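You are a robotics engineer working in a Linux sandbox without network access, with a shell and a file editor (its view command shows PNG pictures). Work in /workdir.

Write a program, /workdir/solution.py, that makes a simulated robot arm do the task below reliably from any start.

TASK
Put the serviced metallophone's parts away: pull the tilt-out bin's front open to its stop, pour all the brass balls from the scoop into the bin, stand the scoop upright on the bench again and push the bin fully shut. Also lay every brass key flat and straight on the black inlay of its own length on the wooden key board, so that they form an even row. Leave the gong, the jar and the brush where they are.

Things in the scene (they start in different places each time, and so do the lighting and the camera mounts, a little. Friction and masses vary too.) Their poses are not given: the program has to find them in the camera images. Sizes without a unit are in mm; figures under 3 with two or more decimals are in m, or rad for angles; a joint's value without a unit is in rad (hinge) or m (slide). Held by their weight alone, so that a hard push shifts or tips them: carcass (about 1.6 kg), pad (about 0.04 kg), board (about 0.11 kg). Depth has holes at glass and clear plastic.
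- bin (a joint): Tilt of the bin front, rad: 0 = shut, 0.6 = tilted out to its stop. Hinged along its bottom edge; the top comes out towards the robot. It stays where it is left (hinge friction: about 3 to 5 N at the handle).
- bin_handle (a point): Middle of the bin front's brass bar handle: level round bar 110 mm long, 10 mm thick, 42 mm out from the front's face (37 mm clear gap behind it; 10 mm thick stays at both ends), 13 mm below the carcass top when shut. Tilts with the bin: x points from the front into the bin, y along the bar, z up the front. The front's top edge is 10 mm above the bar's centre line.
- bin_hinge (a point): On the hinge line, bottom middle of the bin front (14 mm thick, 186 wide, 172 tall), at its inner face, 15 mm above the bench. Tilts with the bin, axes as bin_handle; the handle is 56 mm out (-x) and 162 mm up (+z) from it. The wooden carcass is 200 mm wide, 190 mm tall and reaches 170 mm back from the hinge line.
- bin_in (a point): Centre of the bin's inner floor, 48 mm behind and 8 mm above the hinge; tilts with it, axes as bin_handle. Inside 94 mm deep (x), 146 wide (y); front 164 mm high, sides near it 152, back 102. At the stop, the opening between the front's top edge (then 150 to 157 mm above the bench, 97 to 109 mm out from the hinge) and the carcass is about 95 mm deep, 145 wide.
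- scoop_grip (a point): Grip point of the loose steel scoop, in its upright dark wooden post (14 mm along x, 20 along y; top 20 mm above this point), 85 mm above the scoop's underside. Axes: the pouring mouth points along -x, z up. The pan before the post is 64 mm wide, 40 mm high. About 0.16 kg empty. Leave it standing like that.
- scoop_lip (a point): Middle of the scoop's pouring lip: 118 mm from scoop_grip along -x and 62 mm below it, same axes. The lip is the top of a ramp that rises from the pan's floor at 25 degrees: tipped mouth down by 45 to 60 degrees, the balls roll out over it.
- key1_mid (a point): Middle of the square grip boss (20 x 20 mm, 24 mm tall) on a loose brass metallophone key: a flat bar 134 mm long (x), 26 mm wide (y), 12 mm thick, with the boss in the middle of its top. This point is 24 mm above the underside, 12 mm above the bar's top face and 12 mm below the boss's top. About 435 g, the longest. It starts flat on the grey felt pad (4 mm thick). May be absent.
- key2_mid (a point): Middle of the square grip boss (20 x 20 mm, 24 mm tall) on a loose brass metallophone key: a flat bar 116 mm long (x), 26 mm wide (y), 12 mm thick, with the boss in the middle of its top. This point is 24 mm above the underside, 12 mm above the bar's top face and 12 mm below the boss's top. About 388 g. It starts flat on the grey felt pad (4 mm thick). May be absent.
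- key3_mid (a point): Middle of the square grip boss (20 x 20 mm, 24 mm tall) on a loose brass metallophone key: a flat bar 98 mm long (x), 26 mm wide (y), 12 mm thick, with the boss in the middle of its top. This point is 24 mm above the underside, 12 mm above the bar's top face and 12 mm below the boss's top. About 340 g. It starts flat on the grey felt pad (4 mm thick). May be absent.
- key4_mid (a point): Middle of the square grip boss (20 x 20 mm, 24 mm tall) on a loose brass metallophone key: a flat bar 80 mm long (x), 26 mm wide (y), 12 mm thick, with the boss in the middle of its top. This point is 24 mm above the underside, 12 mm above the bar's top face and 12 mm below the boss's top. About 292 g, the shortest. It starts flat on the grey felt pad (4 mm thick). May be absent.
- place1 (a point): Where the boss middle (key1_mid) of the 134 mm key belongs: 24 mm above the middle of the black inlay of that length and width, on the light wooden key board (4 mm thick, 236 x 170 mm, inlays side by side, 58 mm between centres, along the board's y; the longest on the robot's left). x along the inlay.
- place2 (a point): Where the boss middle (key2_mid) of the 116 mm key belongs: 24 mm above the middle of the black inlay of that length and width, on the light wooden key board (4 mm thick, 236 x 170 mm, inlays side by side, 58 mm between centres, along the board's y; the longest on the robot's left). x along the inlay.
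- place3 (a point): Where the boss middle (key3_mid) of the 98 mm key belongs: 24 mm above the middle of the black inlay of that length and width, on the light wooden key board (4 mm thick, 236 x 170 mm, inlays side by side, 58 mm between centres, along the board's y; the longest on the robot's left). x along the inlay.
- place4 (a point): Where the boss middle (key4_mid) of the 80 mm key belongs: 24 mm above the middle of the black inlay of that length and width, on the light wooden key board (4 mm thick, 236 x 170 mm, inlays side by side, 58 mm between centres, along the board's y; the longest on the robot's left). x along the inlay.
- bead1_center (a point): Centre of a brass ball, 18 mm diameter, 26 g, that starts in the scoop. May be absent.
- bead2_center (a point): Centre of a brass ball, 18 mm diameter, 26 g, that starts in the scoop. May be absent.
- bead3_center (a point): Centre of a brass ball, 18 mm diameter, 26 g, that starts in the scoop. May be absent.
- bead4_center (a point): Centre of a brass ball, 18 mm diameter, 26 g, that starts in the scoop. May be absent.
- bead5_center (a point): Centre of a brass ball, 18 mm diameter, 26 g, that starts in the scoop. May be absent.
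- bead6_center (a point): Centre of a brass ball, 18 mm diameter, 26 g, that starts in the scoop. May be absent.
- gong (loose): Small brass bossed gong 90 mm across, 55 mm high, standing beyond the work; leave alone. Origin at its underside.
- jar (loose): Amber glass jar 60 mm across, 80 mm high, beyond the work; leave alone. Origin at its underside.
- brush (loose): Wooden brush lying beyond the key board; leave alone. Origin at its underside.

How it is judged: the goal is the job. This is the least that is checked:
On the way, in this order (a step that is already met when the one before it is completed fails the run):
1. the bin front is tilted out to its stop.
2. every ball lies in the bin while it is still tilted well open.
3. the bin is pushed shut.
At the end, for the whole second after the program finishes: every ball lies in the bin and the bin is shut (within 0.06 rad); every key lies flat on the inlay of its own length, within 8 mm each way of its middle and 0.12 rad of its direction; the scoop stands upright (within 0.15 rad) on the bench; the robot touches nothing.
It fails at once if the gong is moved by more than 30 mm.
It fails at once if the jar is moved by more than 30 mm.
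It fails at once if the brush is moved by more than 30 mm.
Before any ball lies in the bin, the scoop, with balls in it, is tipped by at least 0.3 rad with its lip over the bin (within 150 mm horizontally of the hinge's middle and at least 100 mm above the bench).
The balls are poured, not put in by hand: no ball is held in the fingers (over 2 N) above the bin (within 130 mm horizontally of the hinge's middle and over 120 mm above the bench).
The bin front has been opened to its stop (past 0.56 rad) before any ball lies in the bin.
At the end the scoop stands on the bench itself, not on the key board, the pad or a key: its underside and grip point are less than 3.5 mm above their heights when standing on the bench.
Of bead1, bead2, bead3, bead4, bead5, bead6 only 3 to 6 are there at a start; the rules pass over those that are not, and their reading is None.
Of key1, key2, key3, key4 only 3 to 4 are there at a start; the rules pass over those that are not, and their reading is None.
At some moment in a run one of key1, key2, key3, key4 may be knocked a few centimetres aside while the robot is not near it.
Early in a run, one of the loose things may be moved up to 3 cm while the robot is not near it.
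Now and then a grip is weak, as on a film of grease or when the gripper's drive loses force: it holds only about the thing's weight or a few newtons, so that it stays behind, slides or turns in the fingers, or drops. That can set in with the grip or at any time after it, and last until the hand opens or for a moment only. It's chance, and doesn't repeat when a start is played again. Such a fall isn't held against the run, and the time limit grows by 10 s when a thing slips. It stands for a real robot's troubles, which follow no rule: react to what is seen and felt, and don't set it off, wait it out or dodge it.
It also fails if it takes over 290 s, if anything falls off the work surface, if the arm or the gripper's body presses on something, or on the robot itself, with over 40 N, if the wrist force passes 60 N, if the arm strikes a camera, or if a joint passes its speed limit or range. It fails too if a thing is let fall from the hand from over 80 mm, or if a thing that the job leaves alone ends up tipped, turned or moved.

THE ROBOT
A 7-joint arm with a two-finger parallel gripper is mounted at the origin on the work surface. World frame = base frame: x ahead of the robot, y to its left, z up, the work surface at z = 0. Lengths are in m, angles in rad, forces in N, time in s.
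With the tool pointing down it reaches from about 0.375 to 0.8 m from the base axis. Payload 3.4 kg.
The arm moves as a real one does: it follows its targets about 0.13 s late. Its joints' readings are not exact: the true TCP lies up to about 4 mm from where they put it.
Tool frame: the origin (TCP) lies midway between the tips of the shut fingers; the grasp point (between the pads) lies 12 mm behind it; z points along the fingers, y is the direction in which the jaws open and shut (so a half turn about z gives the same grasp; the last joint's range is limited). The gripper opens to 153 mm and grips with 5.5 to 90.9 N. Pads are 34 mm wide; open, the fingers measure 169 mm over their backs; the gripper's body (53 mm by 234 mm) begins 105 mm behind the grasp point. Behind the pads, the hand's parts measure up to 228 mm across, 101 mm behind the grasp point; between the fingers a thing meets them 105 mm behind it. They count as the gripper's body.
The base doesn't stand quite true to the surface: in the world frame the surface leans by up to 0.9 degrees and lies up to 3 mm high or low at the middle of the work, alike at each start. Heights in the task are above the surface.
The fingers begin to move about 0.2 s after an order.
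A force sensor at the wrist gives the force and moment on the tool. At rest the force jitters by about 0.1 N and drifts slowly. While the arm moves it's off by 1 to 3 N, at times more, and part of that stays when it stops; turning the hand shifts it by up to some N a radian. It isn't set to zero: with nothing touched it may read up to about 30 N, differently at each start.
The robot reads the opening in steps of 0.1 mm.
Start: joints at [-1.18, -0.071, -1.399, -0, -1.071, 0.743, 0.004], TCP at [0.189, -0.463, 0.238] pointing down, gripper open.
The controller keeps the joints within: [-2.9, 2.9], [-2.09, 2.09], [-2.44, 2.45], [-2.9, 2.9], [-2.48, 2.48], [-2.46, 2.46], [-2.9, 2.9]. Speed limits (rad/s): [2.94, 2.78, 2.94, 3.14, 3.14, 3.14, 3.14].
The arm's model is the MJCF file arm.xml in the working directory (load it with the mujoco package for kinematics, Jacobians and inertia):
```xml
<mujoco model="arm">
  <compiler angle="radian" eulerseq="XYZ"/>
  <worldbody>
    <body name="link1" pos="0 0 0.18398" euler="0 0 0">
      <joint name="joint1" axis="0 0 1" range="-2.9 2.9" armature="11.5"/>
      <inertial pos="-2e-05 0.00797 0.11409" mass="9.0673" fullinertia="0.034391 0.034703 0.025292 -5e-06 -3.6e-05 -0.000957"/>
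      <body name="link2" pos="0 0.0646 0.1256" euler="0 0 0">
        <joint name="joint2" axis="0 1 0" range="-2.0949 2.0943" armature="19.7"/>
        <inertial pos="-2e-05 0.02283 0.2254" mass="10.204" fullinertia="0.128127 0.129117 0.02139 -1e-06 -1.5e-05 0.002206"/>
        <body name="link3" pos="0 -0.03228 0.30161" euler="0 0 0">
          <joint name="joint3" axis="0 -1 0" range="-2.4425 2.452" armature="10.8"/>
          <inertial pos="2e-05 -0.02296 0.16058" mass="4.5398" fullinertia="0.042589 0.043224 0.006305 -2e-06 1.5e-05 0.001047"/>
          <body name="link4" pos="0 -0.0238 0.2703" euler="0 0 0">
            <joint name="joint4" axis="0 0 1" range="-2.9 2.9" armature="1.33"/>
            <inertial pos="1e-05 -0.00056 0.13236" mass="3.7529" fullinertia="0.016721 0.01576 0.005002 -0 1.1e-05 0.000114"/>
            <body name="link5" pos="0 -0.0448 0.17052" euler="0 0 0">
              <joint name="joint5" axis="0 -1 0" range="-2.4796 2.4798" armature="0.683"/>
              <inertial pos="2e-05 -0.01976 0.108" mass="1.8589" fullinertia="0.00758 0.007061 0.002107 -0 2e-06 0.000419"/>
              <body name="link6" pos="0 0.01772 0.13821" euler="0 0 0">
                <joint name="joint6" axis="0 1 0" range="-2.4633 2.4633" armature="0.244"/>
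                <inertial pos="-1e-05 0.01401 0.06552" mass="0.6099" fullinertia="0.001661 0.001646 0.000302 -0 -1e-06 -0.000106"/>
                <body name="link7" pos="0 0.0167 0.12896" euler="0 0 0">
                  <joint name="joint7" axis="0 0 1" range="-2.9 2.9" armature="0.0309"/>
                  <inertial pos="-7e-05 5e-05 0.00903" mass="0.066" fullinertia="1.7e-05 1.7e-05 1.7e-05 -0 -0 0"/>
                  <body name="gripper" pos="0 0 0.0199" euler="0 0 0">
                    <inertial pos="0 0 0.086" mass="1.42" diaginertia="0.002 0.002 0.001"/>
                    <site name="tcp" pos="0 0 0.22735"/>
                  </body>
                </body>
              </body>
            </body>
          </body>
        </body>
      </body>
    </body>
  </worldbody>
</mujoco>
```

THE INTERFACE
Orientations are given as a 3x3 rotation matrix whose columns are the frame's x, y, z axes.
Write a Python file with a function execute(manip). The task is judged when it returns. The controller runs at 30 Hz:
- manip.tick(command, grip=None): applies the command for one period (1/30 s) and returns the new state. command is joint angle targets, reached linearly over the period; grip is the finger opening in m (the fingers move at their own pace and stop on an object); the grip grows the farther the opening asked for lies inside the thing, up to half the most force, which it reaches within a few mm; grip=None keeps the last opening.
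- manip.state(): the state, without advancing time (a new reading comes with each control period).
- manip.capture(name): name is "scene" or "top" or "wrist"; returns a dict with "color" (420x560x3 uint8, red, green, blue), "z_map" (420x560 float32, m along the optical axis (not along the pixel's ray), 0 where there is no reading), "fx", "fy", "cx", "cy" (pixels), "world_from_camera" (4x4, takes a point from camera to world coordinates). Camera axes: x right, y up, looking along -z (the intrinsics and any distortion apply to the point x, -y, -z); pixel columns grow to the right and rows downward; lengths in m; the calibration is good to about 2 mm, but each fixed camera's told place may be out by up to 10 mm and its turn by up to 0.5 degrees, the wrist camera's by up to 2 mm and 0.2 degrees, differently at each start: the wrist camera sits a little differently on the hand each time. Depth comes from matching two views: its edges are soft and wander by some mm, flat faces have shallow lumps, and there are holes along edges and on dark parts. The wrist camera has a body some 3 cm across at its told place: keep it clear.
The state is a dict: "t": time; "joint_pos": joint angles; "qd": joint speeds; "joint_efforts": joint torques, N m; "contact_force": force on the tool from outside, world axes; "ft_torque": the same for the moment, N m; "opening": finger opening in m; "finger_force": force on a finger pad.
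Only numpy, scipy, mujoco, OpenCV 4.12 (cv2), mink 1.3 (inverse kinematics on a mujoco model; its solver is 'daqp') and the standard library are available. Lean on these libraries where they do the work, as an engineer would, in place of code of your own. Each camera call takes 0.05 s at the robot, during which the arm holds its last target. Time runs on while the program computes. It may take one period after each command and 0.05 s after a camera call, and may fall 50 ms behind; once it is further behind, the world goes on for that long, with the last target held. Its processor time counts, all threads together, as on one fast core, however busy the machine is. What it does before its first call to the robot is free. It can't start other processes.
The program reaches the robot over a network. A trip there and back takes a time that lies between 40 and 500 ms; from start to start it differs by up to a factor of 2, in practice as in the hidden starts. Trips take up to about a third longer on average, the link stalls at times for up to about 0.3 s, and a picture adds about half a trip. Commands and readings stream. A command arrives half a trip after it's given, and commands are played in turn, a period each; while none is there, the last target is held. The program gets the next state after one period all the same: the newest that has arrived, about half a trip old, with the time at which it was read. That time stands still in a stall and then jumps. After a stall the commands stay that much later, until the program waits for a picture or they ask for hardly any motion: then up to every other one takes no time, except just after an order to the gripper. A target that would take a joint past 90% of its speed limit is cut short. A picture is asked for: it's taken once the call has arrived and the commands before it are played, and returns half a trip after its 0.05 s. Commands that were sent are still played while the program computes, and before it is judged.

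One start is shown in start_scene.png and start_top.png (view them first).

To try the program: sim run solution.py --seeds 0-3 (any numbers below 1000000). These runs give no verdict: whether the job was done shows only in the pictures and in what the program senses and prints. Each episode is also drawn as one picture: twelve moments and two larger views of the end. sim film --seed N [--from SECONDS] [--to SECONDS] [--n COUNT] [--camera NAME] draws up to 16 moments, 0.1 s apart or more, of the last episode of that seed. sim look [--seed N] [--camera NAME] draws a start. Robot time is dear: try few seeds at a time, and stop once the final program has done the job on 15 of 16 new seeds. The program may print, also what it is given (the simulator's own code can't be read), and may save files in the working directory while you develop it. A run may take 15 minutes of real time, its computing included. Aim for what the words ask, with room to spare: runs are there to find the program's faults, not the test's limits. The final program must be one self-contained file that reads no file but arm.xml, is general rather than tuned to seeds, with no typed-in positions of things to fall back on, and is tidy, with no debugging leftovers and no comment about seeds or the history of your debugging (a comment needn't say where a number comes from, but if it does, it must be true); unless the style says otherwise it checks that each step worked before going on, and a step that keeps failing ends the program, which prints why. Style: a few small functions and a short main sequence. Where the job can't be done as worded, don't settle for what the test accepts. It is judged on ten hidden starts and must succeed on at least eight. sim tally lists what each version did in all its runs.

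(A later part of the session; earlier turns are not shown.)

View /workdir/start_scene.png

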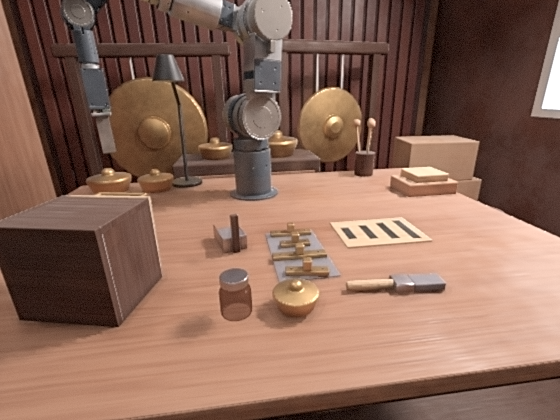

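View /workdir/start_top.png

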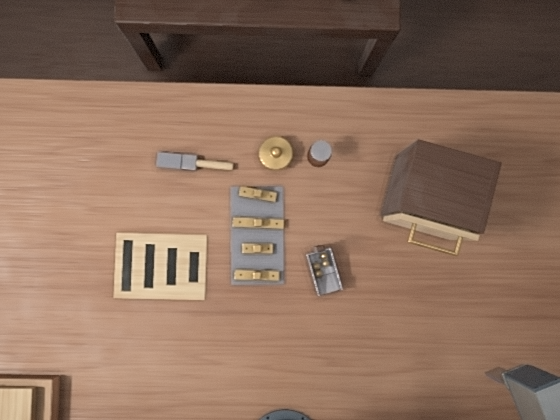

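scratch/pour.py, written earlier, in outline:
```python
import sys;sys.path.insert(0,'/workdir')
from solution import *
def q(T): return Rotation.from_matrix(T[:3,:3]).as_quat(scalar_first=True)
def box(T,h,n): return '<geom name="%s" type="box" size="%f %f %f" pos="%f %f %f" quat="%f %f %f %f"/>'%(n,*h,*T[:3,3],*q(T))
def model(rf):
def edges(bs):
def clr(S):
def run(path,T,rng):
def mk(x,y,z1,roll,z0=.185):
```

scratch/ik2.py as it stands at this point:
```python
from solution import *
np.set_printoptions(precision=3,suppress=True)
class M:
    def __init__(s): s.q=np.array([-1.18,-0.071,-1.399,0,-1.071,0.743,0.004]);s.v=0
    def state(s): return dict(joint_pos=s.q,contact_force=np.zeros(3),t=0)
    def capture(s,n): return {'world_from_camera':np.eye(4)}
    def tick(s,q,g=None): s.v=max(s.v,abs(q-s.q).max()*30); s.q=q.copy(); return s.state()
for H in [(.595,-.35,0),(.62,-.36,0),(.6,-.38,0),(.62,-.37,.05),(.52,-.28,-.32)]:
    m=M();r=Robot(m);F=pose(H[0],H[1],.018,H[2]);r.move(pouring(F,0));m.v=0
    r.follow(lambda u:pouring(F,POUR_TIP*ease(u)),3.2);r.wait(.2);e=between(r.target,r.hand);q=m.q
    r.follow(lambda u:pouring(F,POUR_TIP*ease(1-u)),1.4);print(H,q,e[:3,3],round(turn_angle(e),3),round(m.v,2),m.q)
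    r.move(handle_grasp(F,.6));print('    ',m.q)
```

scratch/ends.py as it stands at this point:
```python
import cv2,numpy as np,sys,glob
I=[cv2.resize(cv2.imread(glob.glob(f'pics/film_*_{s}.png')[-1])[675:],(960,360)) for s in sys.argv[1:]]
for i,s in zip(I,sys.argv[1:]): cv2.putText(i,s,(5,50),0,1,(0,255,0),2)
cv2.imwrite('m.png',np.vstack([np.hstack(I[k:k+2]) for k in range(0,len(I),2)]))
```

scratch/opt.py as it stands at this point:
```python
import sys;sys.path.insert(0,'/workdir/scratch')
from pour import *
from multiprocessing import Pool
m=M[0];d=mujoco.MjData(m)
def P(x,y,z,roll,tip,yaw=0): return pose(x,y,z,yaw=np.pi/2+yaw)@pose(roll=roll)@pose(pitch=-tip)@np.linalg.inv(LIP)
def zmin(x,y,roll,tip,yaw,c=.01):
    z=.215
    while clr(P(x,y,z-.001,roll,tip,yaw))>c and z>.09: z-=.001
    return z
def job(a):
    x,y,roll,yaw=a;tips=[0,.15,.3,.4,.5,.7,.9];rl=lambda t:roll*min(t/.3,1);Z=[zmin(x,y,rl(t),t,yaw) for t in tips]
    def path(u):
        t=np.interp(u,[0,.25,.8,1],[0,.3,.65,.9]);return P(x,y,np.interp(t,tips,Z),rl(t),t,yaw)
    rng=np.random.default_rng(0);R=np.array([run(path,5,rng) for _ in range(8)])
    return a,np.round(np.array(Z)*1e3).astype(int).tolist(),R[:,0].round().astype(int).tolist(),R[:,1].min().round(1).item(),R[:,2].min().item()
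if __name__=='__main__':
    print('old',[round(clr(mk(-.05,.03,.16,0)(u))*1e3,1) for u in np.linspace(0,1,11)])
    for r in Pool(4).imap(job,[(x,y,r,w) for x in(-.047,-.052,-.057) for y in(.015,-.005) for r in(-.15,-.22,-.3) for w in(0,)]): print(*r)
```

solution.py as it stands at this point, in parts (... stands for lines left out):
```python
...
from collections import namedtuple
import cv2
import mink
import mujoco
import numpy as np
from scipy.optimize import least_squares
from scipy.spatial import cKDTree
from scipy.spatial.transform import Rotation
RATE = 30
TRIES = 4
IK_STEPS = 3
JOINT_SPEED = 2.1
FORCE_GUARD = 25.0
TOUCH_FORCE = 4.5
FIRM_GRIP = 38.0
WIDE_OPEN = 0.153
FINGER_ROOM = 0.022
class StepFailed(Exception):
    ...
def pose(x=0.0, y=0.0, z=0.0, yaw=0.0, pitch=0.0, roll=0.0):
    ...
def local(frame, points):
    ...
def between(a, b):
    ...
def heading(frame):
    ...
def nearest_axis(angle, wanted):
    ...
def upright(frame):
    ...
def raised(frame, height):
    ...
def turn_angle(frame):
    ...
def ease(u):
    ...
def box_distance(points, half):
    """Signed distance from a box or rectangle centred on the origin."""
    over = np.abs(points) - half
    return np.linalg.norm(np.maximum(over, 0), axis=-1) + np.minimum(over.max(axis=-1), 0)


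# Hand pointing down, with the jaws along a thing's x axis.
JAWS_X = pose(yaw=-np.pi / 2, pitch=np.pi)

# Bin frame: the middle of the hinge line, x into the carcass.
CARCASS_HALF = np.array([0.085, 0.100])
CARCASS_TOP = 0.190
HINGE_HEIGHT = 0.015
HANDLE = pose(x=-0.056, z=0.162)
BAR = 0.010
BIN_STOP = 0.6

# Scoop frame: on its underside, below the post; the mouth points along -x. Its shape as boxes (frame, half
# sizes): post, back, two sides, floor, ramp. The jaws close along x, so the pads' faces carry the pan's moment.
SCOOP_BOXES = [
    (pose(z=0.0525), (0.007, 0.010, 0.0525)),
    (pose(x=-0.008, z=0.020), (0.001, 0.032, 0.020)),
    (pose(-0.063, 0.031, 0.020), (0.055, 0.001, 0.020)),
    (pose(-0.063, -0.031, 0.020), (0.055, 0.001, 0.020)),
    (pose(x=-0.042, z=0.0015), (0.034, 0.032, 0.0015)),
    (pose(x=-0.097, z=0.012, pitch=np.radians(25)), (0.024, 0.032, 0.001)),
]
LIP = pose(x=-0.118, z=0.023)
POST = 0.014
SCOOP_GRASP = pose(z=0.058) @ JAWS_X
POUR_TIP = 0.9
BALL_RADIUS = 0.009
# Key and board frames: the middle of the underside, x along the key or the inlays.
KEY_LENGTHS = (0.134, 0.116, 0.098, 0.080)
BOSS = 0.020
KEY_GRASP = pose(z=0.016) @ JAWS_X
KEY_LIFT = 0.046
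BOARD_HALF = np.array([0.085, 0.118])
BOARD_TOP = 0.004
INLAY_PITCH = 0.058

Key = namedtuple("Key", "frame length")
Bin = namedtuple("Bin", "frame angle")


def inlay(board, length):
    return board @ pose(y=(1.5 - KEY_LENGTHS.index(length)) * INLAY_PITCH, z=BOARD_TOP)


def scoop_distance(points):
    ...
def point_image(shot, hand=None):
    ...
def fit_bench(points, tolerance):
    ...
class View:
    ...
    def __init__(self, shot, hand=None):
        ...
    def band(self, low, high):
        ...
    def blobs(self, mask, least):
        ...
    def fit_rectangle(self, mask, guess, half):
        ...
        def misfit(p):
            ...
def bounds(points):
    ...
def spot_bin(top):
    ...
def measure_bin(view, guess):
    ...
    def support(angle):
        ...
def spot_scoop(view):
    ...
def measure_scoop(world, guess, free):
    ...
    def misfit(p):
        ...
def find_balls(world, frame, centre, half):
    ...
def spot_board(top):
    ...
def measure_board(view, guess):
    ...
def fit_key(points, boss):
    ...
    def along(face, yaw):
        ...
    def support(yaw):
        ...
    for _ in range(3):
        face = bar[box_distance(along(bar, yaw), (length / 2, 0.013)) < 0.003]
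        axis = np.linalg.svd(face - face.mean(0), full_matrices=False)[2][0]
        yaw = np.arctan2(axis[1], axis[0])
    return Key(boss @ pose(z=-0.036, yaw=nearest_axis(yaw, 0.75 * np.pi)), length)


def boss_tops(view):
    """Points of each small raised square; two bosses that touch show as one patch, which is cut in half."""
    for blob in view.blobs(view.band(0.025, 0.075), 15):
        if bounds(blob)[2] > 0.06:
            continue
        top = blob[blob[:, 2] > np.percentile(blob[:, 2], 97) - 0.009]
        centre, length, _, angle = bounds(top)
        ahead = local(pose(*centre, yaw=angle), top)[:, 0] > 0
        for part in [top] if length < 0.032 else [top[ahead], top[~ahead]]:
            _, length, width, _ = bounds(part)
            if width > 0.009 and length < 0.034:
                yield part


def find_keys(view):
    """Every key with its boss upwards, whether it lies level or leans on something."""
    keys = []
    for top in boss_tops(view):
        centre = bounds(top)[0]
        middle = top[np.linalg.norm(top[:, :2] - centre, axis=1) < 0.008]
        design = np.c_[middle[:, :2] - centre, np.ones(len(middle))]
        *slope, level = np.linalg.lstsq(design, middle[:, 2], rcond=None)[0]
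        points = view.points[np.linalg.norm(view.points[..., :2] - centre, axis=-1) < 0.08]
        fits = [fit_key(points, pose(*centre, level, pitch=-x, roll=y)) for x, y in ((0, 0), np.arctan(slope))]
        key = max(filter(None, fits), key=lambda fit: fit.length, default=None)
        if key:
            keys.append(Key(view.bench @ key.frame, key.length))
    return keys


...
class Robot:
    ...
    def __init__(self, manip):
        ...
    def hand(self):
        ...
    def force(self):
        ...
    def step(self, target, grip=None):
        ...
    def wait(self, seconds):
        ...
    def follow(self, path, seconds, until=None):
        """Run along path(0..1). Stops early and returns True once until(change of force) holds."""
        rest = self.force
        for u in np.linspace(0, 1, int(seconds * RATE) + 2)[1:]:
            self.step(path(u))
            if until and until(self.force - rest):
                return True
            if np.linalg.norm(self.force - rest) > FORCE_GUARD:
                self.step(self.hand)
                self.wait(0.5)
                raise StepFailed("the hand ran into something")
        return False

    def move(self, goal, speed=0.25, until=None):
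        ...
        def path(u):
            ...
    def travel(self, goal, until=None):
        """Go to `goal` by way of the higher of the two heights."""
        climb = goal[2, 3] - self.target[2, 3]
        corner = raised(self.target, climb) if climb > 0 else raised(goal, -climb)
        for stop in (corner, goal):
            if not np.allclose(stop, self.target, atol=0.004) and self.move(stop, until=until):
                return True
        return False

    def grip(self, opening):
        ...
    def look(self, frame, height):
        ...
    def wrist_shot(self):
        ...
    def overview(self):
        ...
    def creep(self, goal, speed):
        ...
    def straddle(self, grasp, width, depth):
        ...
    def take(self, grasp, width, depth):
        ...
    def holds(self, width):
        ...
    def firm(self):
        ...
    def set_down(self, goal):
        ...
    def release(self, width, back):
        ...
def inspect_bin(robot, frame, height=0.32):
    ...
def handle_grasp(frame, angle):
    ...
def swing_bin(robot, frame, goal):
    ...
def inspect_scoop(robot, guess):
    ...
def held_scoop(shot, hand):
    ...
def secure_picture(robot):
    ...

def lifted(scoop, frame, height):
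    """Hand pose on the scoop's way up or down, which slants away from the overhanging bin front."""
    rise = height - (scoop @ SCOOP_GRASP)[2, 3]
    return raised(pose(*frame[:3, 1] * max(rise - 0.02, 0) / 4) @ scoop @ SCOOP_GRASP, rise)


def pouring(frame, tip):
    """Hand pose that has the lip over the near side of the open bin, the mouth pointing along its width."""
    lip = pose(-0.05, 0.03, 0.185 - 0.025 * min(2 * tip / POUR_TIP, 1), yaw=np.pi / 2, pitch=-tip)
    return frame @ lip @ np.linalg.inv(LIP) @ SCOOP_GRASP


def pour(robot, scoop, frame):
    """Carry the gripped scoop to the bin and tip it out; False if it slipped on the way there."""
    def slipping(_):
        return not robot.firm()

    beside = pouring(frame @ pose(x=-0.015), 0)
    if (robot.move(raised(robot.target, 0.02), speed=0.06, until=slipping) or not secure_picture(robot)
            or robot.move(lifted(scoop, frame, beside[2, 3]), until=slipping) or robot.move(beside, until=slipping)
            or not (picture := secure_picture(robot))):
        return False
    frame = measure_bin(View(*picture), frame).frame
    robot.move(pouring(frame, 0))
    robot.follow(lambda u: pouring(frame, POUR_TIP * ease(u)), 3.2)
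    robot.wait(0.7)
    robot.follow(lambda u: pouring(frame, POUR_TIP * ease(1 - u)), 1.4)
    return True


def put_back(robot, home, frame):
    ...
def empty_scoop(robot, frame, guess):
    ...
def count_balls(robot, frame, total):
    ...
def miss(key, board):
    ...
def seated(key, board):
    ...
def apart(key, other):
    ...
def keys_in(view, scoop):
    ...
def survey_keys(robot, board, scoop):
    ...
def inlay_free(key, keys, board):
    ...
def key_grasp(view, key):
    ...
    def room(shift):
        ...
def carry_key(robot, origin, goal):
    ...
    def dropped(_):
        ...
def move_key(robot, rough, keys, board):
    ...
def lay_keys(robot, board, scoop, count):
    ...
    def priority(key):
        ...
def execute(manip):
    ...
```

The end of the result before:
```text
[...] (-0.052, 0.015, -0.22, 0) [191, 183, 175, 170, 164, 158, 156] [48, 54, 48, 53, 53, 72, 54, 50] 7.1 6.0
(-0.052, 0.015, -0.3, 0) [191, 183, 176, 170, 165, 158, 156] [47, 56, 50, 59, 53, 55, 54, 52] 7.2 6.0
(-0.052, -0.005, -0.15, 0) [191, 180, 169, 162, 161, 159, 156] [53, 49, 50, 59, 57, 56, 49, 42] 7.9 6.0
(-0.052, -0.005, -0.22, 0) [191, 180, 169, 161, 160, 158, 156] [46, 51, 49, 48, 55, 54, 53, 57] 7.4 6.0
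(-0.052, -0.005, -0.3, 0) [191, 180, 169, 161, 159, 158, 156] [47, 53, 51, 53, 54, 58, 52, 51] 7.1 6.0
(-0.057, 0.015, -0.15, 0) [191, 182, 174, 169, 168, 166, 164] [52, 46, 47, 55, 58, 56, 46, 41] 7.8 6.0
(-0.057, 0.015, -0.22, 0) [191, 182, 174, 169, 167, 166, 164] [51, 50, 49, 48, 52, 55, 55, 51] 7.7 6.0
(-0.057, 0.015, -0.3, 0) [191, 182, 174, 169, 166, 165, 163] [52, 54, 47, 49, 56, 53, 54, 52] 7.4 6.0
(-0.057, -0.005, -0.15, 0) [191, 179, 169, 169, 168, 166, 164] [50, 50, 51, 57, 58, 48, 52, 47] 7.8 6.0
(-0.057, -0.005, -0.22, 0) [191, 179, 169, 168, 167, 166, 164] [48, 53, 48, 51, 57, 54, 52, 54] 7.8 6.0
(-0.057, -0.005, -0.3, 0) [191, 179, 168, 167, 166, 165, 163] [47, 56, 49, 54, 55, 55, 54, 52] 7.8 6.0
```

```bash
cd /workdir; cat > scratch/e11.py <<'E'
exec(open('scratch/ed.py').read())
cut("def pouring","def pour(",'''def pouring(frame, tip):
    """Hand pose that has the lip over the open bin, the mouth pointing along its width.

    As it tips, the scoop sinks past the bin's side wall and banks towards the sloping front,
    so that the balls land high on that slope and roll down it.
    """
    sunk = min(tip / RAMP_SLOPE, 1)
    lip = pose(-0.052, 0.005, 0.194 - 0.03 * sunk, yaw=np.pi / 2, roll=-0.2 * min(2 * sunk, 1))
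    return frame @ lip @ pose(pitch=-tip) @ np.linalg.inv(LIP) @ SCOOP_GRASP


def tip_scoop(robot, frame, start, end, seconds):
    robot.follow(lambda u: pouring(frame, start + ease(u) * (end - start)), seconds)


''')
cut("    robot.follow(lambda u: pouring(frame, POUR_TIP * ease(u))","    return True",'''    tip_scoop(robot, frame, 0, RAMP_SLOPE, 2.2)
    tip_scoop(robot, frame, RAMP_SLOPE, POUR_TIP, 2.5)
    robot.wait(0.3)
    tip_scoop(robot, frame, POUR_TIP, 0, 1.8)
''')
rep("SCOOP_BOXES = [","RAMP_SLOPE = np.radians(25)\nSCOOP_BOXES = [");rep("pitch=np.radians(25)","pitch=RAMP_SLOPE")
save()
E
python scratch/e11.py; cat > scratch/chk.py <<'E'
import sys;sys.path.insert(0,'/workdir/scratch')
from pour import *
from multiprocessing import Pool
def path(u):
    t=u*4.7;tip=RAMP_SLOPE*ease(t/2.2) if t<2.2 else RAMP_SLOPE+(POUR_TIP-RAMP_SLOPE)*ease((t-2.2)/2.5)
    return pouring(np.eye(4),tip)@np.linalg.inv(SCOOP_GRASP)
def job(i): return run(path,4.7,np.random.default_rng(i))
if __name__=='__main__':
    print([round(float(clr(path(u)))*1e3,1) for u in np.linspace(0,1,15)])
    R=np.array(Pool(4).map(job,range(60)));print(np.sort(R[:,0]).round(),R[:,1].min(),R[:,2].min())
E
OMP_NUM_THREADS=1 python scratch/chk.py; sed -i '1i import sys;sys.path.insert(0,"/workdir")' scratch/ik2.py; python scratch/ik2.py
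```

```text
[13.5, 13.5, 13.2, 12.4, 11.7, 11.4, 11.3, 11.4, 12.2, 12.5, 13.0, 13.7, 14.2, 14.6, 14.6]
[ 59.  59.  60.  61.  62.  62.  62.  63.  63.  63.  63.  63.  64.  64.
  65.  65.  65.  65.  65.  65.  65.  65.  65.  66.  66.  66.  66.  67.
  67.  67.  67.  67.  67.  68.  68.  68.  68.  68.  68.  68.  68.  68.
  68.  69.  70.  70.  70.  70.  71.  72.  72.  72.  72.  72.  80.  82.
 147. 150. 152. 152.] 8.43419660582419 6.0
(0.595, -0.35, 0) [-0.989  0.774 -0.664  0.793 -0.766  1.529 -0.726] [0. 0. 0.] 0.0 1.31 [-0.393  0.184 -1.142 -0.    -0.947  0.868 -0.393]
     [-0.827 -0.061 -1.72   0.229 -0.9    0.383  0.701]
(0.62, -0.36, 0) [-0.963  0.858 -0.562  0.816 -0.678  1.61  -0.685] [0. 0. 0.] 0.0 1.34 [-0.392  0.264 -1.062 -0.    -0.905  0.911 -0.392]
     [-0.803  0.013 -1.651  0.224 -0.871  0.402  0.724]
(0.6, -0.38, 0) [-0.996  0.871 -0.544  0.804 -0.668  1.648 -0.711] [0. 0. 0.] 0.0 1.39 [-0.435  0.233 -1.093 -0.    -0.921  0.894 -0.435]
     [-0.859  0.015 -1.649  0.235 -0.876  0.41   0.667]
(0.62, -0.37, 0.05) [-0.952  0.938 -0.461  0.812 -0.592  1.739 -0.701] [0. 0. 0.] 0.0 1.49 [-0.415  0.262 -1.063 -0.    -0.906  0.91  -0.465]
     [-0.834  0.062 -1.603  0.24  -0.862  0.428  0.642]
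(0.52, -0.28, -0.32) [-1.124  0.216 -1.332  0.813 -1.112  0.973 -0.666] [0. 0. 0.] 0.0 1.37 [-0.277  0.016 -1.304 -0.    -1.031  0.79   0.043]
     [-0.64  -0.533 -2.085  0.097 -1.08   0.225  1.239]
```

```bash
cd /workdir; cat > scratch/chk2.py <<'E'
import sys;sys.path.insert(0,'/workdir/scratch')
from pour import *
from multiprocessing import Pool
def job(a):
    (x,y,z,r,T2,t1),i=a
    def path(u):
        t=u*(2.2+T2);tip=t1*ease(t/2.2) if t<2.2 else t1+(POUR_TIP-t1)*ease((t-2.2)/T2);k=min(tip/RAMP_SLOPE,1)
        return pose(x,y,.194-z*k,yaw=np.pi/2,roll=r*min(2*k,1))@pose(pitch=-tip)@np.linalg.inv(LIP)
    return run(path,2.2+T2,np.random.default_rng(i))
if __name__=='__main__':
  for a in[(-.052,.005,.03,-.15,2.5,.436),(-.055,0,.029,-.15,2.5,.436),(-.055,0,.029,-.2,3.5,.436),(-.055,0,.029,-.15,3.5,.436),(-.053,0,.032,-.12,3.5,.436),(-.053,0,.032,-.17,3.5,.38)]:
    R=np.array(Pool(4).map(job,[(a,i) for i in range(48)]));print(a,np.sort(R[:,0]).round()[[24,-6,-5,-4,-3,-2,-1]],R[:,1].min().round(1),R[:,2].min())
E
OMP_NUM_THREADS=1 python scratch/chk2.py
```

```text
(-0.052, 0.005, 0.03, -0.15, 2.5, 0.436) [ 66. 139. 141. 144. 144. 148. 150.] 8.6 6.0
(-0.055, 0, 0.029, -0.15, 2.5, 0.436) [ 63. 135. 136. 137. 149. 149. 153.] 7.1 6.0
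(-0.055, 0, 0.029, -0.2, 3.5, 0.436) [ 60.  99. 101. 133. 146. 149. 153.] 7.4 6.0
(-0.055, 0, 0.029, -0.15, 3.5, 0.436) [ 60. 131. 140. 142. 150. 150. 150.] 7.1 6.0
(-0.053, 0, 0.032, -0.12, 3.5, 0.436) [ 60.  93. 114. 123. 134. 143. 145.] 6.9 6.0
(-0.053, 0, 0.032, -0.17, 3.5, 0.38) [ 62.  88.  91.  92. 142. 143. 150.] 7.3 6.0
```

```bash
cd /workdir; sed -i 's/for a in\[.*\]:/for a in[(-.053,.003,.03,-.25,2.5,.436),(-.053,.003,.03,-.3,2.5,.436),(-.053,.003,.03,-.25,3.5,.33),(-.053,.003,.03,-.3,3.5,.3)]:/' scratch/chk2.py; OMP_NUM_THREADS=1 python scratch/chk2.py
```

```text
(-0.053, 0.003, 0.03, -0.25, 2.5, 0.436) [65. 69. 69. 71. 73. 79. 98.] 8.9 6.0
(-0.053, 0.003, 0.03, -0.3, 2.5, 0.436) [ 65.  73.  77.  78.  84.  94. 125.] 9.2 6.0
(-0.053, 0.003, 0.03, -0.25, 3.5, 0.33) [ 61.  67.  68.  86. 107. 137. 147.] 9.0 6.0
(-0.053, 0.003, 0.03, -0.3, 3.5, 0.3) [ 63.  87.  88.  90. 106. 149. 152.] 9.2 6.0
```

```bash
cd /workdir; sed -i 's/pose(-0.052, 0.005, 0.194 - 0.03 \* sunk, yaw=np.pi \/ 2, roll=-0.2 \*/pose(-0.053, 0.003, 0.194 - 0.03 * sunk, yaw=np.pi \/ 2, roll=-0.25 */' solution.py; grep -n "roll=-0.25" solution.py; sim run solution.py --seeds 300-303 | grep -v drawn; sim tally | tail -1; sim film --seed 300 --from 30 --to 39 --n 16 --camera wrist
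```

```text
588:    lip = pose(-0.053, 0.003, 0.194 - 0.03 * sunk, yaw=np.pi / 2, roll=-0.25 * min(2 * sunk, 1))
seed 300: ran (126.07 s, 2.29 s of it while the program computed)
  peaks (forces smoothed over 0.04 s; joint_speed as a share of its limit): {'wrist_N': 17.05, 'joint_speed': 0.6}
  printed:
    bin front at 0.600 rad
    scoop poured
    6 of 6 balls seen in the bin
    bin front at 0.000 rad
    116 mm key laid
    98 mm key laid
    80 mm key laid
    3 keys on their inlays, within 2.3 mm and 0.005 rad
    done
seed 301: ran (145.43 s, 2.77 s of it while the program computed)
  peaks (forces smoothed over 0.04 s; joint_speed as a share of its limit): {'wrist_N': 16.78, 'joint_speed': 0.6}
  printed:
    bin front at 0.600 rad
    scoop poured
    4 of 4 balls seen in the bin
    bin front at 0.000 rad
    134 mm key laid
    116 mm key laid
    98 mm key laid
    80 mm key laid
    4 keys on their inlays, within 1.2 mm and 0.005 rad
    done
seed 302: ran (125.27 s, 2.34 s of it while the program computed)
  peaks (forces smoothed over 0.04 s; joint_speed as a share of its limit): {'wrist_N': 22.66, 'joint_speed': 0.63}
  printed:
    bin front at 0.600 rad
    scoop poured
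    6 of 6 balls seen in the bin
    bin front at 0.000 rad
    116 mm key laid
    98 mm key laid
    80 mm key laid
    3 keys on their inlays, within 1.1 mm and 0.008 rad
    done
seed 303: ran (157.18 s, 3.24 s of it while the program computed)
  peaks (forces smoothed over 0.04 s; joint_speed as a share of its limit): {'wrist_N': 19.04, 'joint_speed': 0.59}
  printed:
    bin front at 0.600 rad
    scoop slipped or was obstructed
    scoop poured
    5 of 5 balls seen in the bin
    bin front at 0.000 rad
    134 mm key laid
    116 mm key laid
    98 mm key laid
    80 mm key laid
    4 keys on their inlays, within 3.8 mm and 0.002 rad
    done
4 run
version 12, solution.py as it stands: 4 runs, on seeds 300-303; peak wrist force 23 N, highest fall 122 mm, largest shift of a thing to be left alone 0 mm
picture: /workdir/pics/part_6_300.png
```

View /workdir/pics/part_6_300.png

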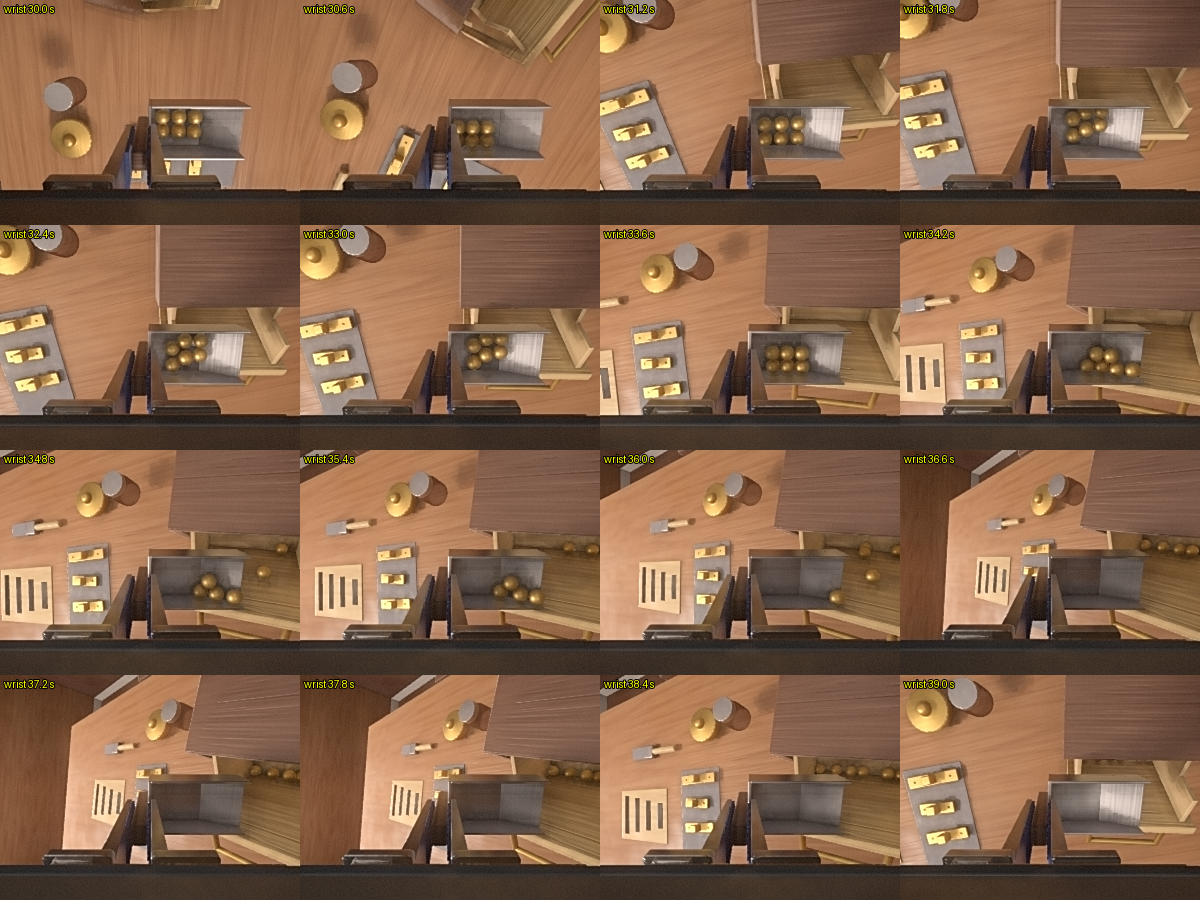

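```bash
cd /workdir; sim run solution.py --seeds 304-315 | grep -v -e drawn -e printed; sim tally | tail -1; python scratch/ends.py $(seq 300 307); mv m.png scratch/a.png; python scratch/ends.py $(seq 308 315); mv m.png scratch/b.png; rm -rf __pycache__
```

View /workdir/scratch/a.png

View /workdir/scratch/b.png

```text
seed 304: ran (143.97 s, 2.91 s of it while the program computed)
  peaks (forces smoothed over 0.04 s; joint_speed as a share of its limit): {'wrist_N': 16.66, 'joint_speed': 0.59}
    bin front at 0.600 rad
    scoop poured
    5 of 5 balls seen in the bin
    bin front at -0.005 rad
    134 mm key laid
    116 mm key laid
    98 mm key laid
    80 mm key laid
    4 keys on their inlays, within 3.0 mm and 0.007 rad
    done
seed 305: ran (138.81 s, 2.33 s of it while the program computed)
  peaks (forces smoothed over 0.04 s; joint_speed as a share of its limit): {'wrist_N': 14.64, 'joint_speed': 0.6}
    bin front at 0.600 rad
    scoop slipped or was obstructed
    scoop poured
    6 of 6 balls seen in the bin
    bin front at 0.000 rad
    134 mm key laid
    116 mm key laid
    80 mm key laid
    3 keys on their inlays, within 2.1 mm and 0.003 rad
    done
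seed 306: ran (126.42 s, 1.85 s of it while the program computed)
  peaks (forces smoothed over 0.04 s; joint_speed as a share of its limit): {'wrist_N': 12.93, 'joint_speed': 0.63}
    bin front at 0.600 rad
    scoop poured
    4 of 4 balls seen in the bin
    bin front at 0.000 rad
    134 mm key laid
    98 mm key laid
    80 mm key laid
    3 keys on their inlays, within 1.2 mm and 0.020 rad
    done
seed 307: ran (144.74 s, 1.8 s of it while the program computed)
  peaks (forces smoothed over 0.04 s; joint_speed as a share of its limit): {'wrist_N': 14.54, 'joint_speed': 0.6}
    bin front at 0.600 rad
    scoop poured
    5 of 5 balls seen in the bin
    bin front at 0.000 rad
    134 mm key laid
    134 mm key laid
    116 mm key laid
    98 mm key laid
    3 keys on their inlays, within 1.5 mm and 0.004 rad
    done
seed 308: ran (139.19 s, 3.05 s of it while the program computed)
  peaks (forces smoothed over 0.04 s; joint_speed as a share of its limit): {'wrist_N': 12.89, 'joint_speed': 0.64}
    bin front at 0.600 rad
    scoop poured
    5 of 5 balls seen in the bin
    bin front at 0.000 rad
    134 mm key laid
    116 mm key slipped or was obstructed
    116 mm key laid
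    80 mm key laid
    3 keys on their inlays, within 3.3 mm and 0.007 rad
    done
seed 309: ran (144.57 s, 3.82 s of it while the program computed)
  peaks (forces smoothed over 0.04 s; joint_speed as a share of its limit): {'wrist_N': 23.61, 'joint_speed': 0.66}
    bin front at 0.600 rad
    scoop poured
    5 of 5 balls seen in the bin
    bin front at 0.000 rad
    134 mm key laid
    116 mm key laid
    98 mm key laid
    80 mm key laid
    4 keys on their inlays, within 2.9 mm and 0.004 rad
    done
seed 310: ran (144.25 s, 3.37 s of it while the program computed)
  peaks (forces smoothed over 0.04 s; joint_speed as a share of its limit): {'wrist_N': 21.86, 'joint_speed': 0.58}
    bin front at 0.600 rad
    scoop poured
    6 of 6 balls seen in the bin
    bin front at -0.005 rad
    134 mm key laid
    116 mm key laid
    98 mm key laid
    80 mm key laid
    4 keys on their inlays, within 2.3 mm and 0.006 rad
    done
seed 311: ran (145.64 s, 2.66 s of it while the program computed)
  peaks (forces smoothed over 0.04 s; joint_speed as a share of its limit): {'wrist_N': 14.29, 'joint_speed': 0.62}
    bin front at 0.600 rad
    scoop poured
    6 of 6 balls seen in the bin
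    bin front at -0.005 rad
    134 mm key laid
    116 mm key laid
    98 mm key laid
    80 mm key laid
    4 keys on their inlays, within 2.7 mm and 0.008 rad
    done
seed 312: ran (144.39 s, 3.76 s of it while the program computed)
  peaks (forces smoothed over 0.04 s; joint_speed as a share of its limit): {'wrist_N': 15.18, 'joint_speed': 0.62}
    bin front at 0.600 rad
    scoop poured
    6 of 6 balls seen in the bin
    bin front at -0.005 rad
    134 mm key laid
    116 mm key laid
    98 mm key laid
    80 mm key laid
    4 keys on their inlays, within 3.5 mm and 0.003 rad
    done
seed 313: ran (158.3 s, 3.88 s of it while the program computed)
  peaks (forces smoothed over 0.04 s; joint_speed as a share of its limit): {'wrist_N': 21.92, 'joint_speed': 0.58}
    bin front at 0.600 rad
    scoop poured
    3 of 3 balls seen in the bin
    bin front at 0.000 rad
    134 mm key laid
    116 mm key slipped or was obstructed
    116 mm key laid
    98 mm key laid
    80 mm key laid
    4 keys on their inlays, within 2.5 mm and 0.011 rad
    done
seed 314: ran (126.22 s, 3.33 s of it while the program computed)
  peaks (forces smoothed over 0.04 s; joint_speed as a share of its limit): {'wrist_N': 15.06, 'joint_speed': 0.62}
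    bin front at 0.600 rad
    scoop poured
    4 of 4 balls seen in the bin
    bin front at 0.000 rad
    134 mm key laid
    98 mm key laid
    80 mm key laid
    3 keys on their inlays, within 2.2 mm and 0.009 rad
    done
seed 315: ran (117.97 s, 5.33 s of it while the program computed)
  peaks (forces smoothed over 0.04 s; joint_speed as a share of its limit): {'wrist_N': 15.29, 'joint_speed': 0.59}
    bin front at 0.600 rad
    scoop poured
    6 of 6 balls seen in the bin
    bin front at 0.000 rad
    134 mm key laid
    98 mm key laid
    stopped: not every key lies on its inlay
12 run
version 12, solution.py as it stands: 16 runs, on seeds 300-315; peak wrist force 24 N, highest fall 130 mm, largest shift of a thing to be left alone 2 mm
```

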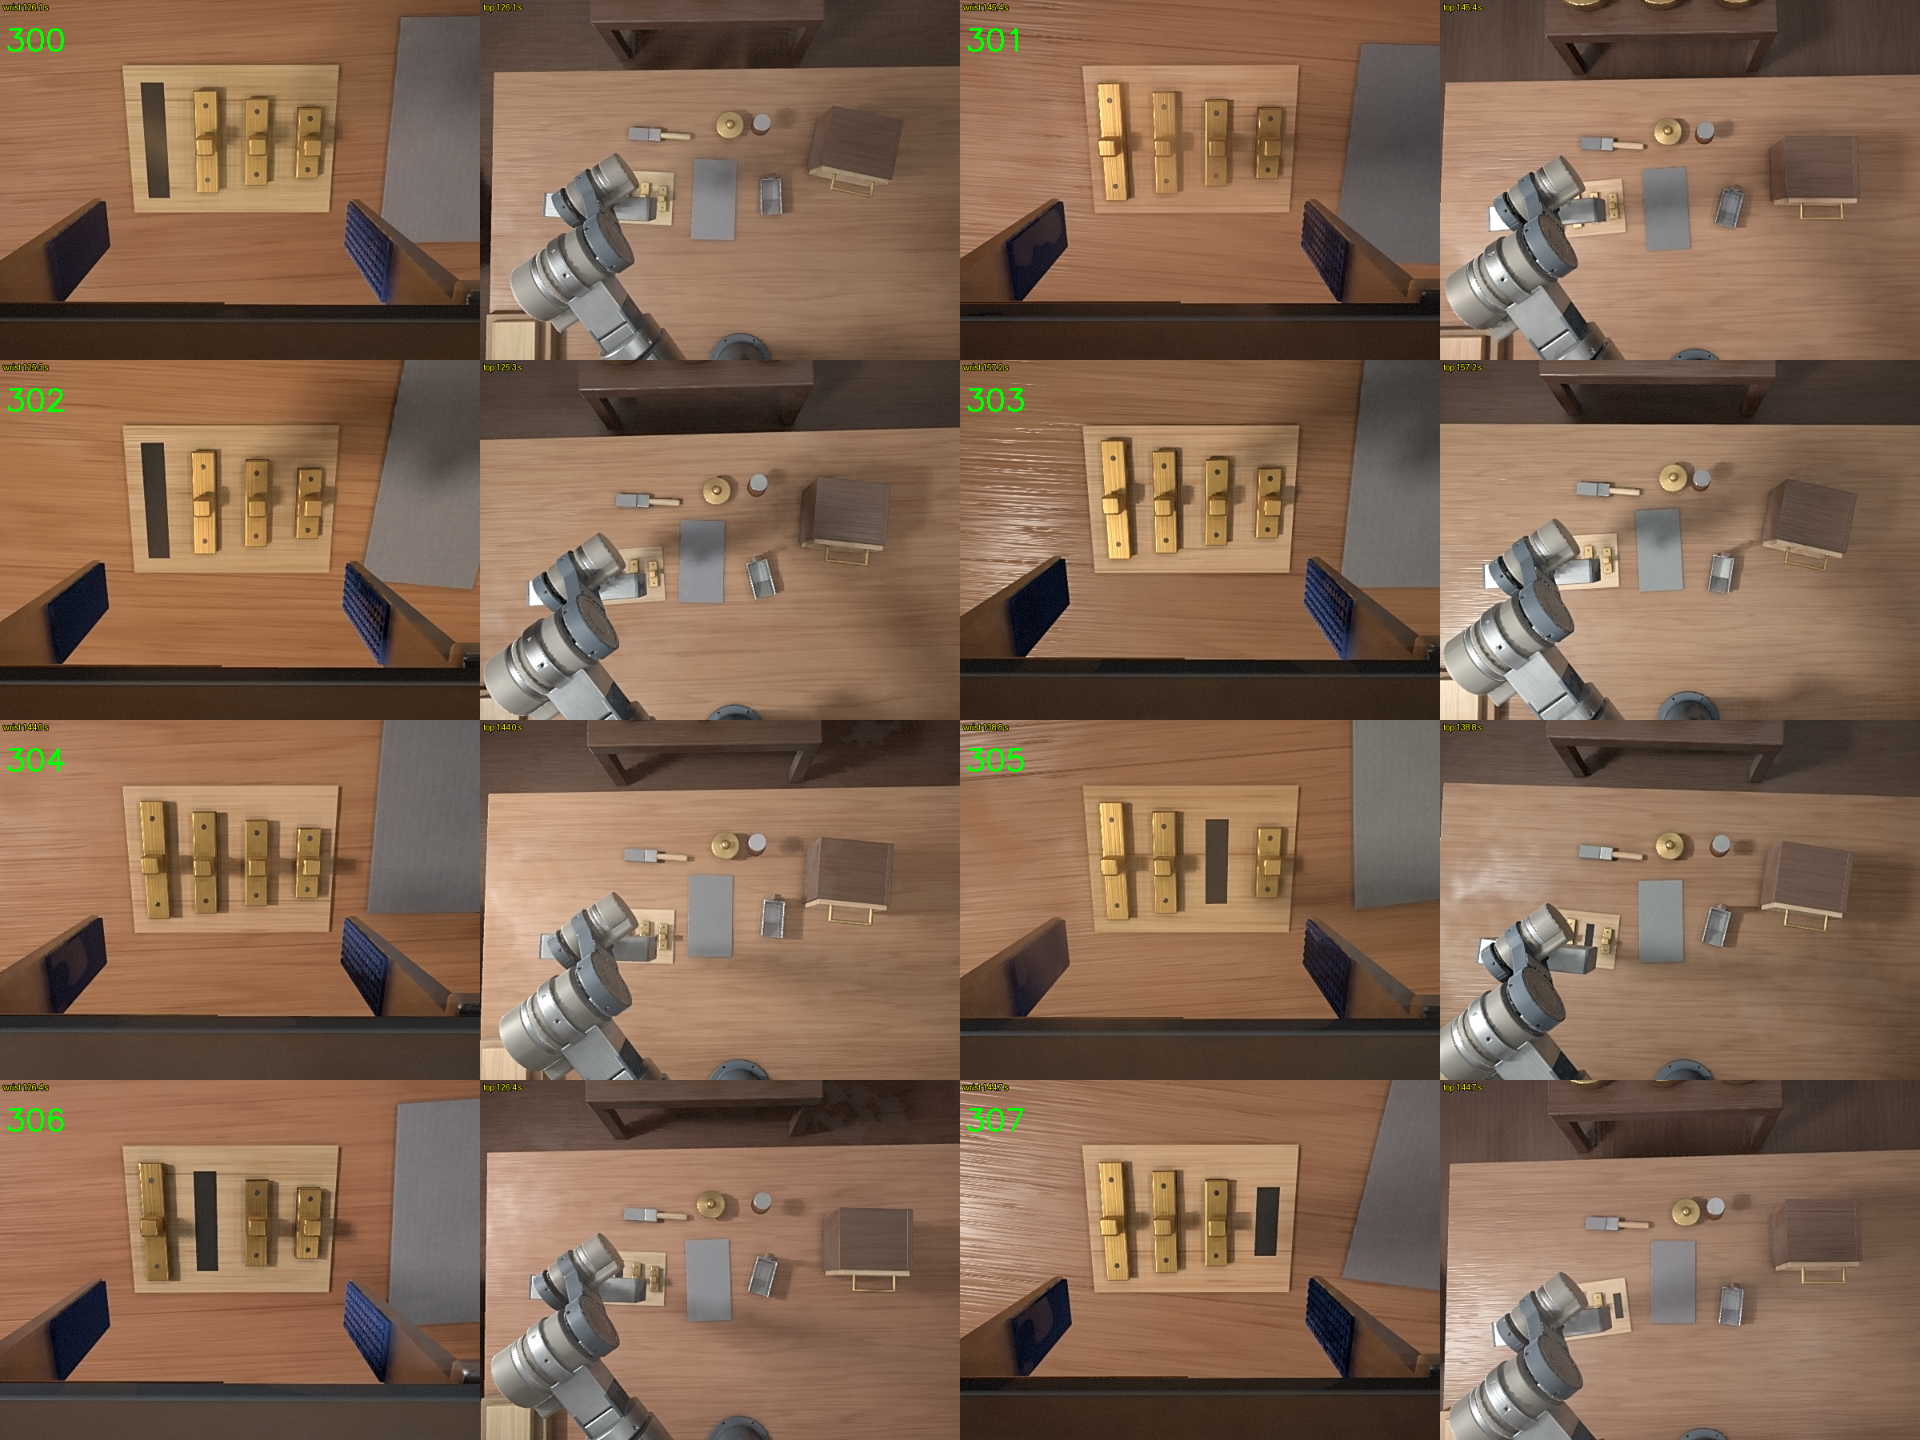

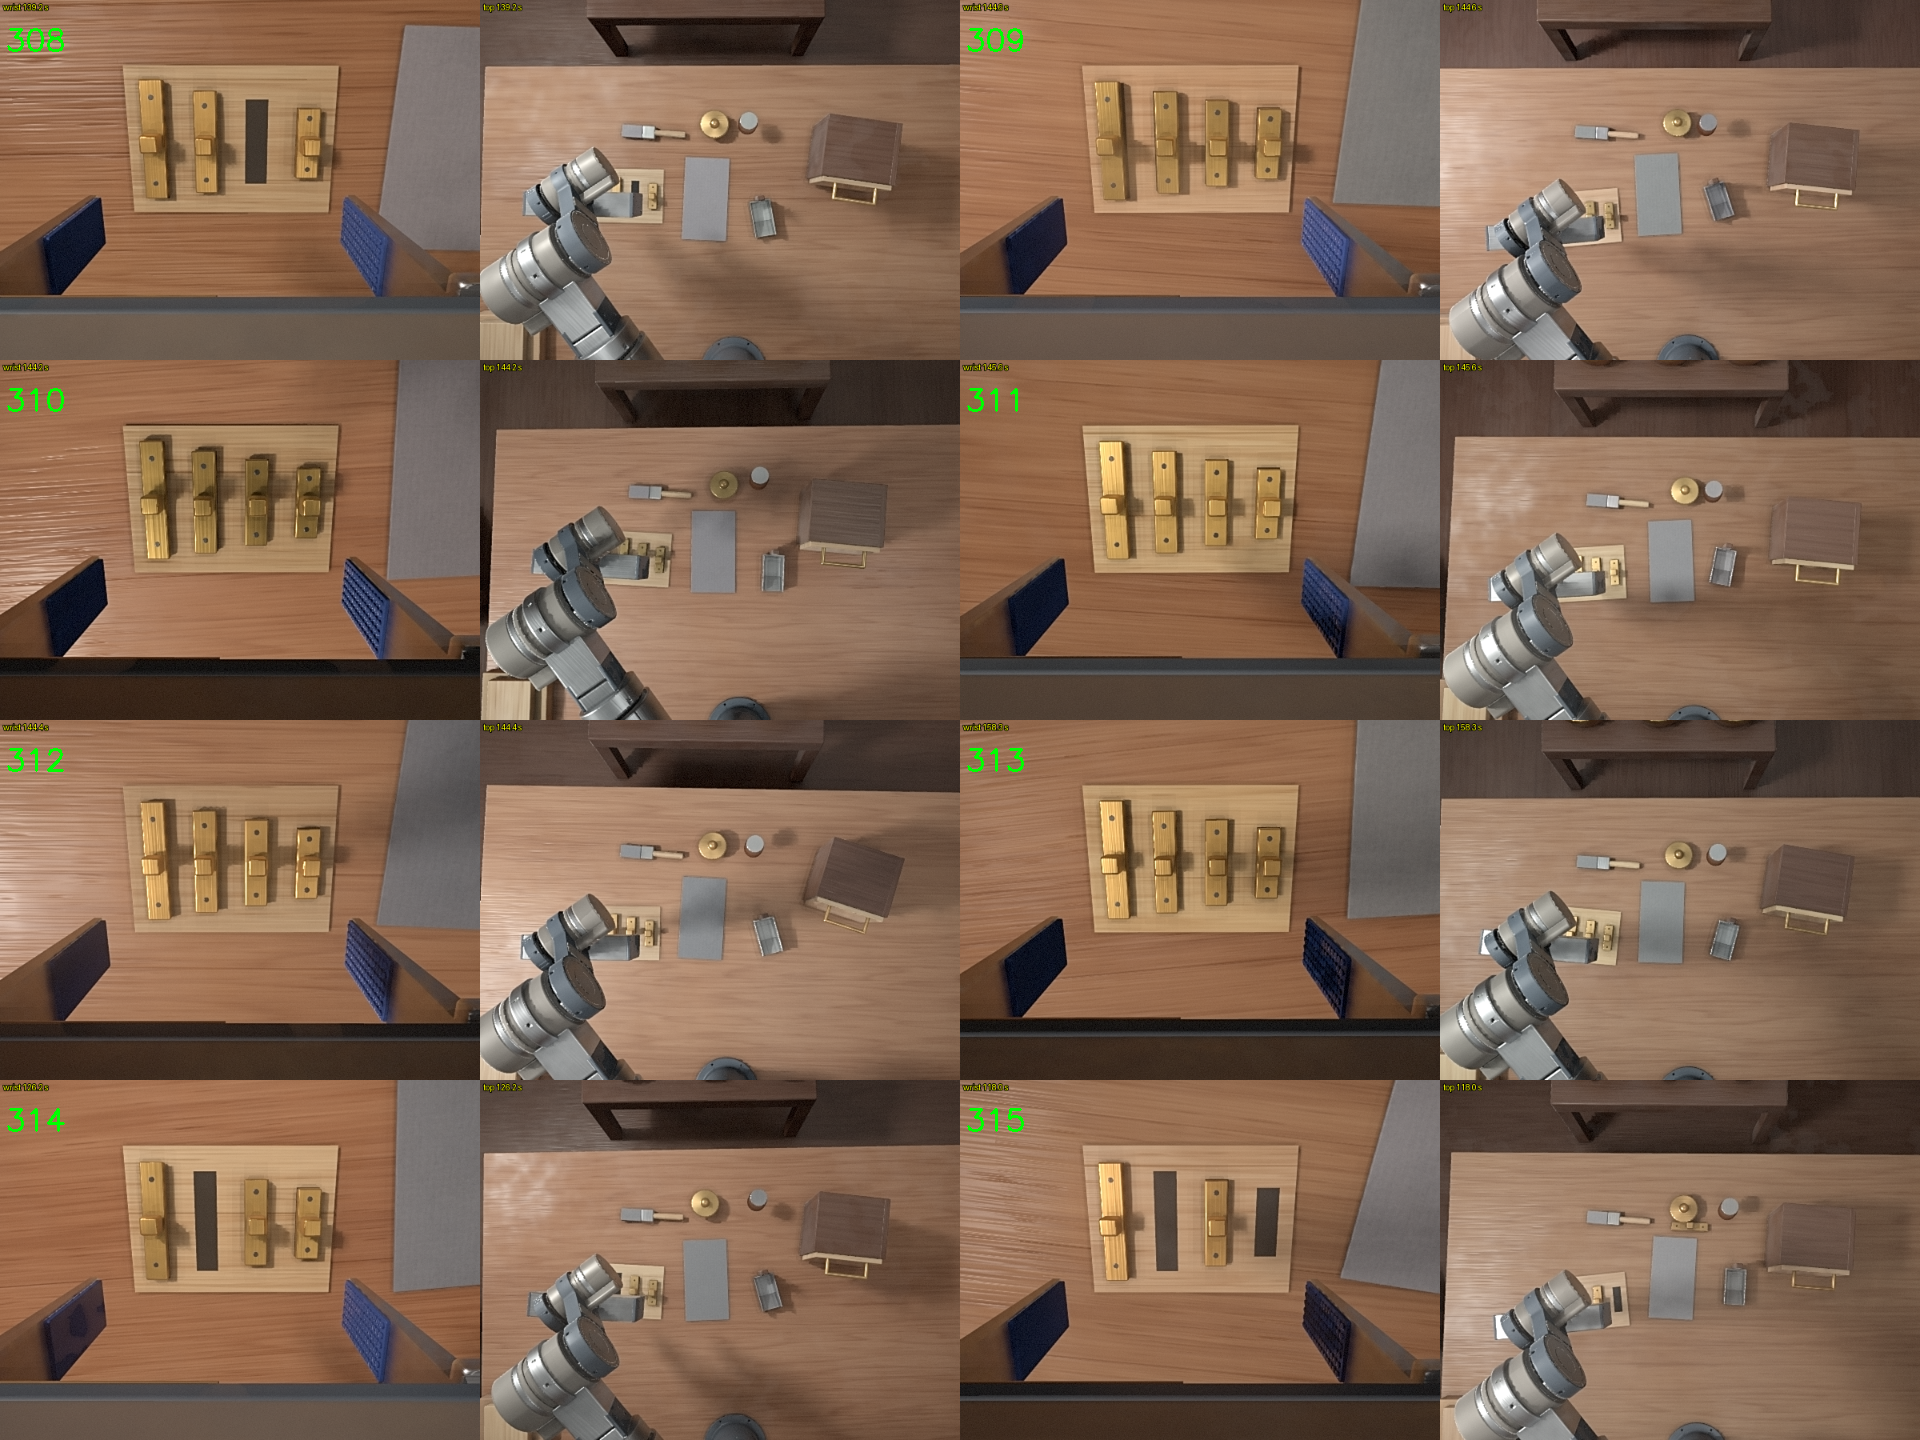

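```bash
cd /workdir; cp solution.py scratch/old.py; cat > scratch/e12.py <<'E'
exec(open('scratch/ed.py').read())
cut("def boss_tops","        top = blob[",'''def boss_tops(view):
    """Points of each small raised square.

    Things that touch show as one patch: the gong's disc is cut out of it, and a pair of bosses is cut in half.
    """
    for blob in view.blobs(view.band(0.025, 0.075), 15):
        if bounds(blob)[2] > 0.06:
            summit = blob[blob[:, 2] > blob[:, 2].max() - 0.008, :2].mean(0)
            blob = blob[np.linalg.norm(blob[:, :2] - summit, axis=1) > GONG_RADIUS + 0.002]
            if len(blob) < 15:
                continue
''')
rep("INLAY_PITCH = 0.058\n","INLAY_PITCH = 0.058\n\nGONG_RADIUS = 0.045\n")
rep("        middle = top[np.linalg.norm(top[:, :2] - centre, axis=1) < 0.008]\n","        middle = top[np.linalg.norm(top[:, :2] - centre, axis=1) < 0.008]\n")
save()
E
python scratch/e12.py; cd scratch; cat > cmp.py <<'E'
import sys;sys.path.insert(0,'/workdir')
exec(open('t3.py').read().split("log,shots")[0]);import old
n=bad=0
S=[pickle.load(open(fn,'rb'))['top']|{'name':'top','who':''} for fn in glob.glob('data/s_*')]
for fn in glob.glob('data/r_*'): S+=[s for s in pickle.load(open(fn,'rb'))[1] if s['name']=='top' or 'lay_keys' in s['who']]
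for s in S:
    v=View(s,fk(s['q']) if s['name']=='wrist' else None);a,b=find_keys(v),old.find_keys(v);n+=1
    if len(a)!=len(b): bad+=1;print(s['name'],s['who'],[k.frame[:3,3] for k in a if all(apart(k,o)>.005 for o in b)])
print(n,bad)
E
python cmp.py; cd ..; sim run solution.py --seeds 315; sim tally | tail -1; sim film --seed 315 --from 85 --to 125 --n 16 --camera wrist
```

```text
226 0
seed 315: ran (128.58 s, 2.78 s of it while the program computed)
  peaks (forces smoothed over 0.04 s; joint_speed as a share of its limit): {'wrist_N': 16.5, 'joint_speed': 0.6}
  printed:
    bin front at 0.600 rad
    scoop poured
    6 of 6 balls seen in the bin
    bin front at -0.005 rad
    134 mm key laid
    98 mm key laid
    116 mm key laid
    3 keys on their inlays, within 0.9 mm and 0.015 rad
    done
seed 315 drawn, picture: /workdir/pics/film_97_315.png
1 run
version 13, solution.py as it stands: 1 runs, on seeds 315; peak wrist force 16 N, highest fall 70 mm, largest shift of a thing to be left alone 7 mm
picture: /workdir/pics/part_7_315.png
```

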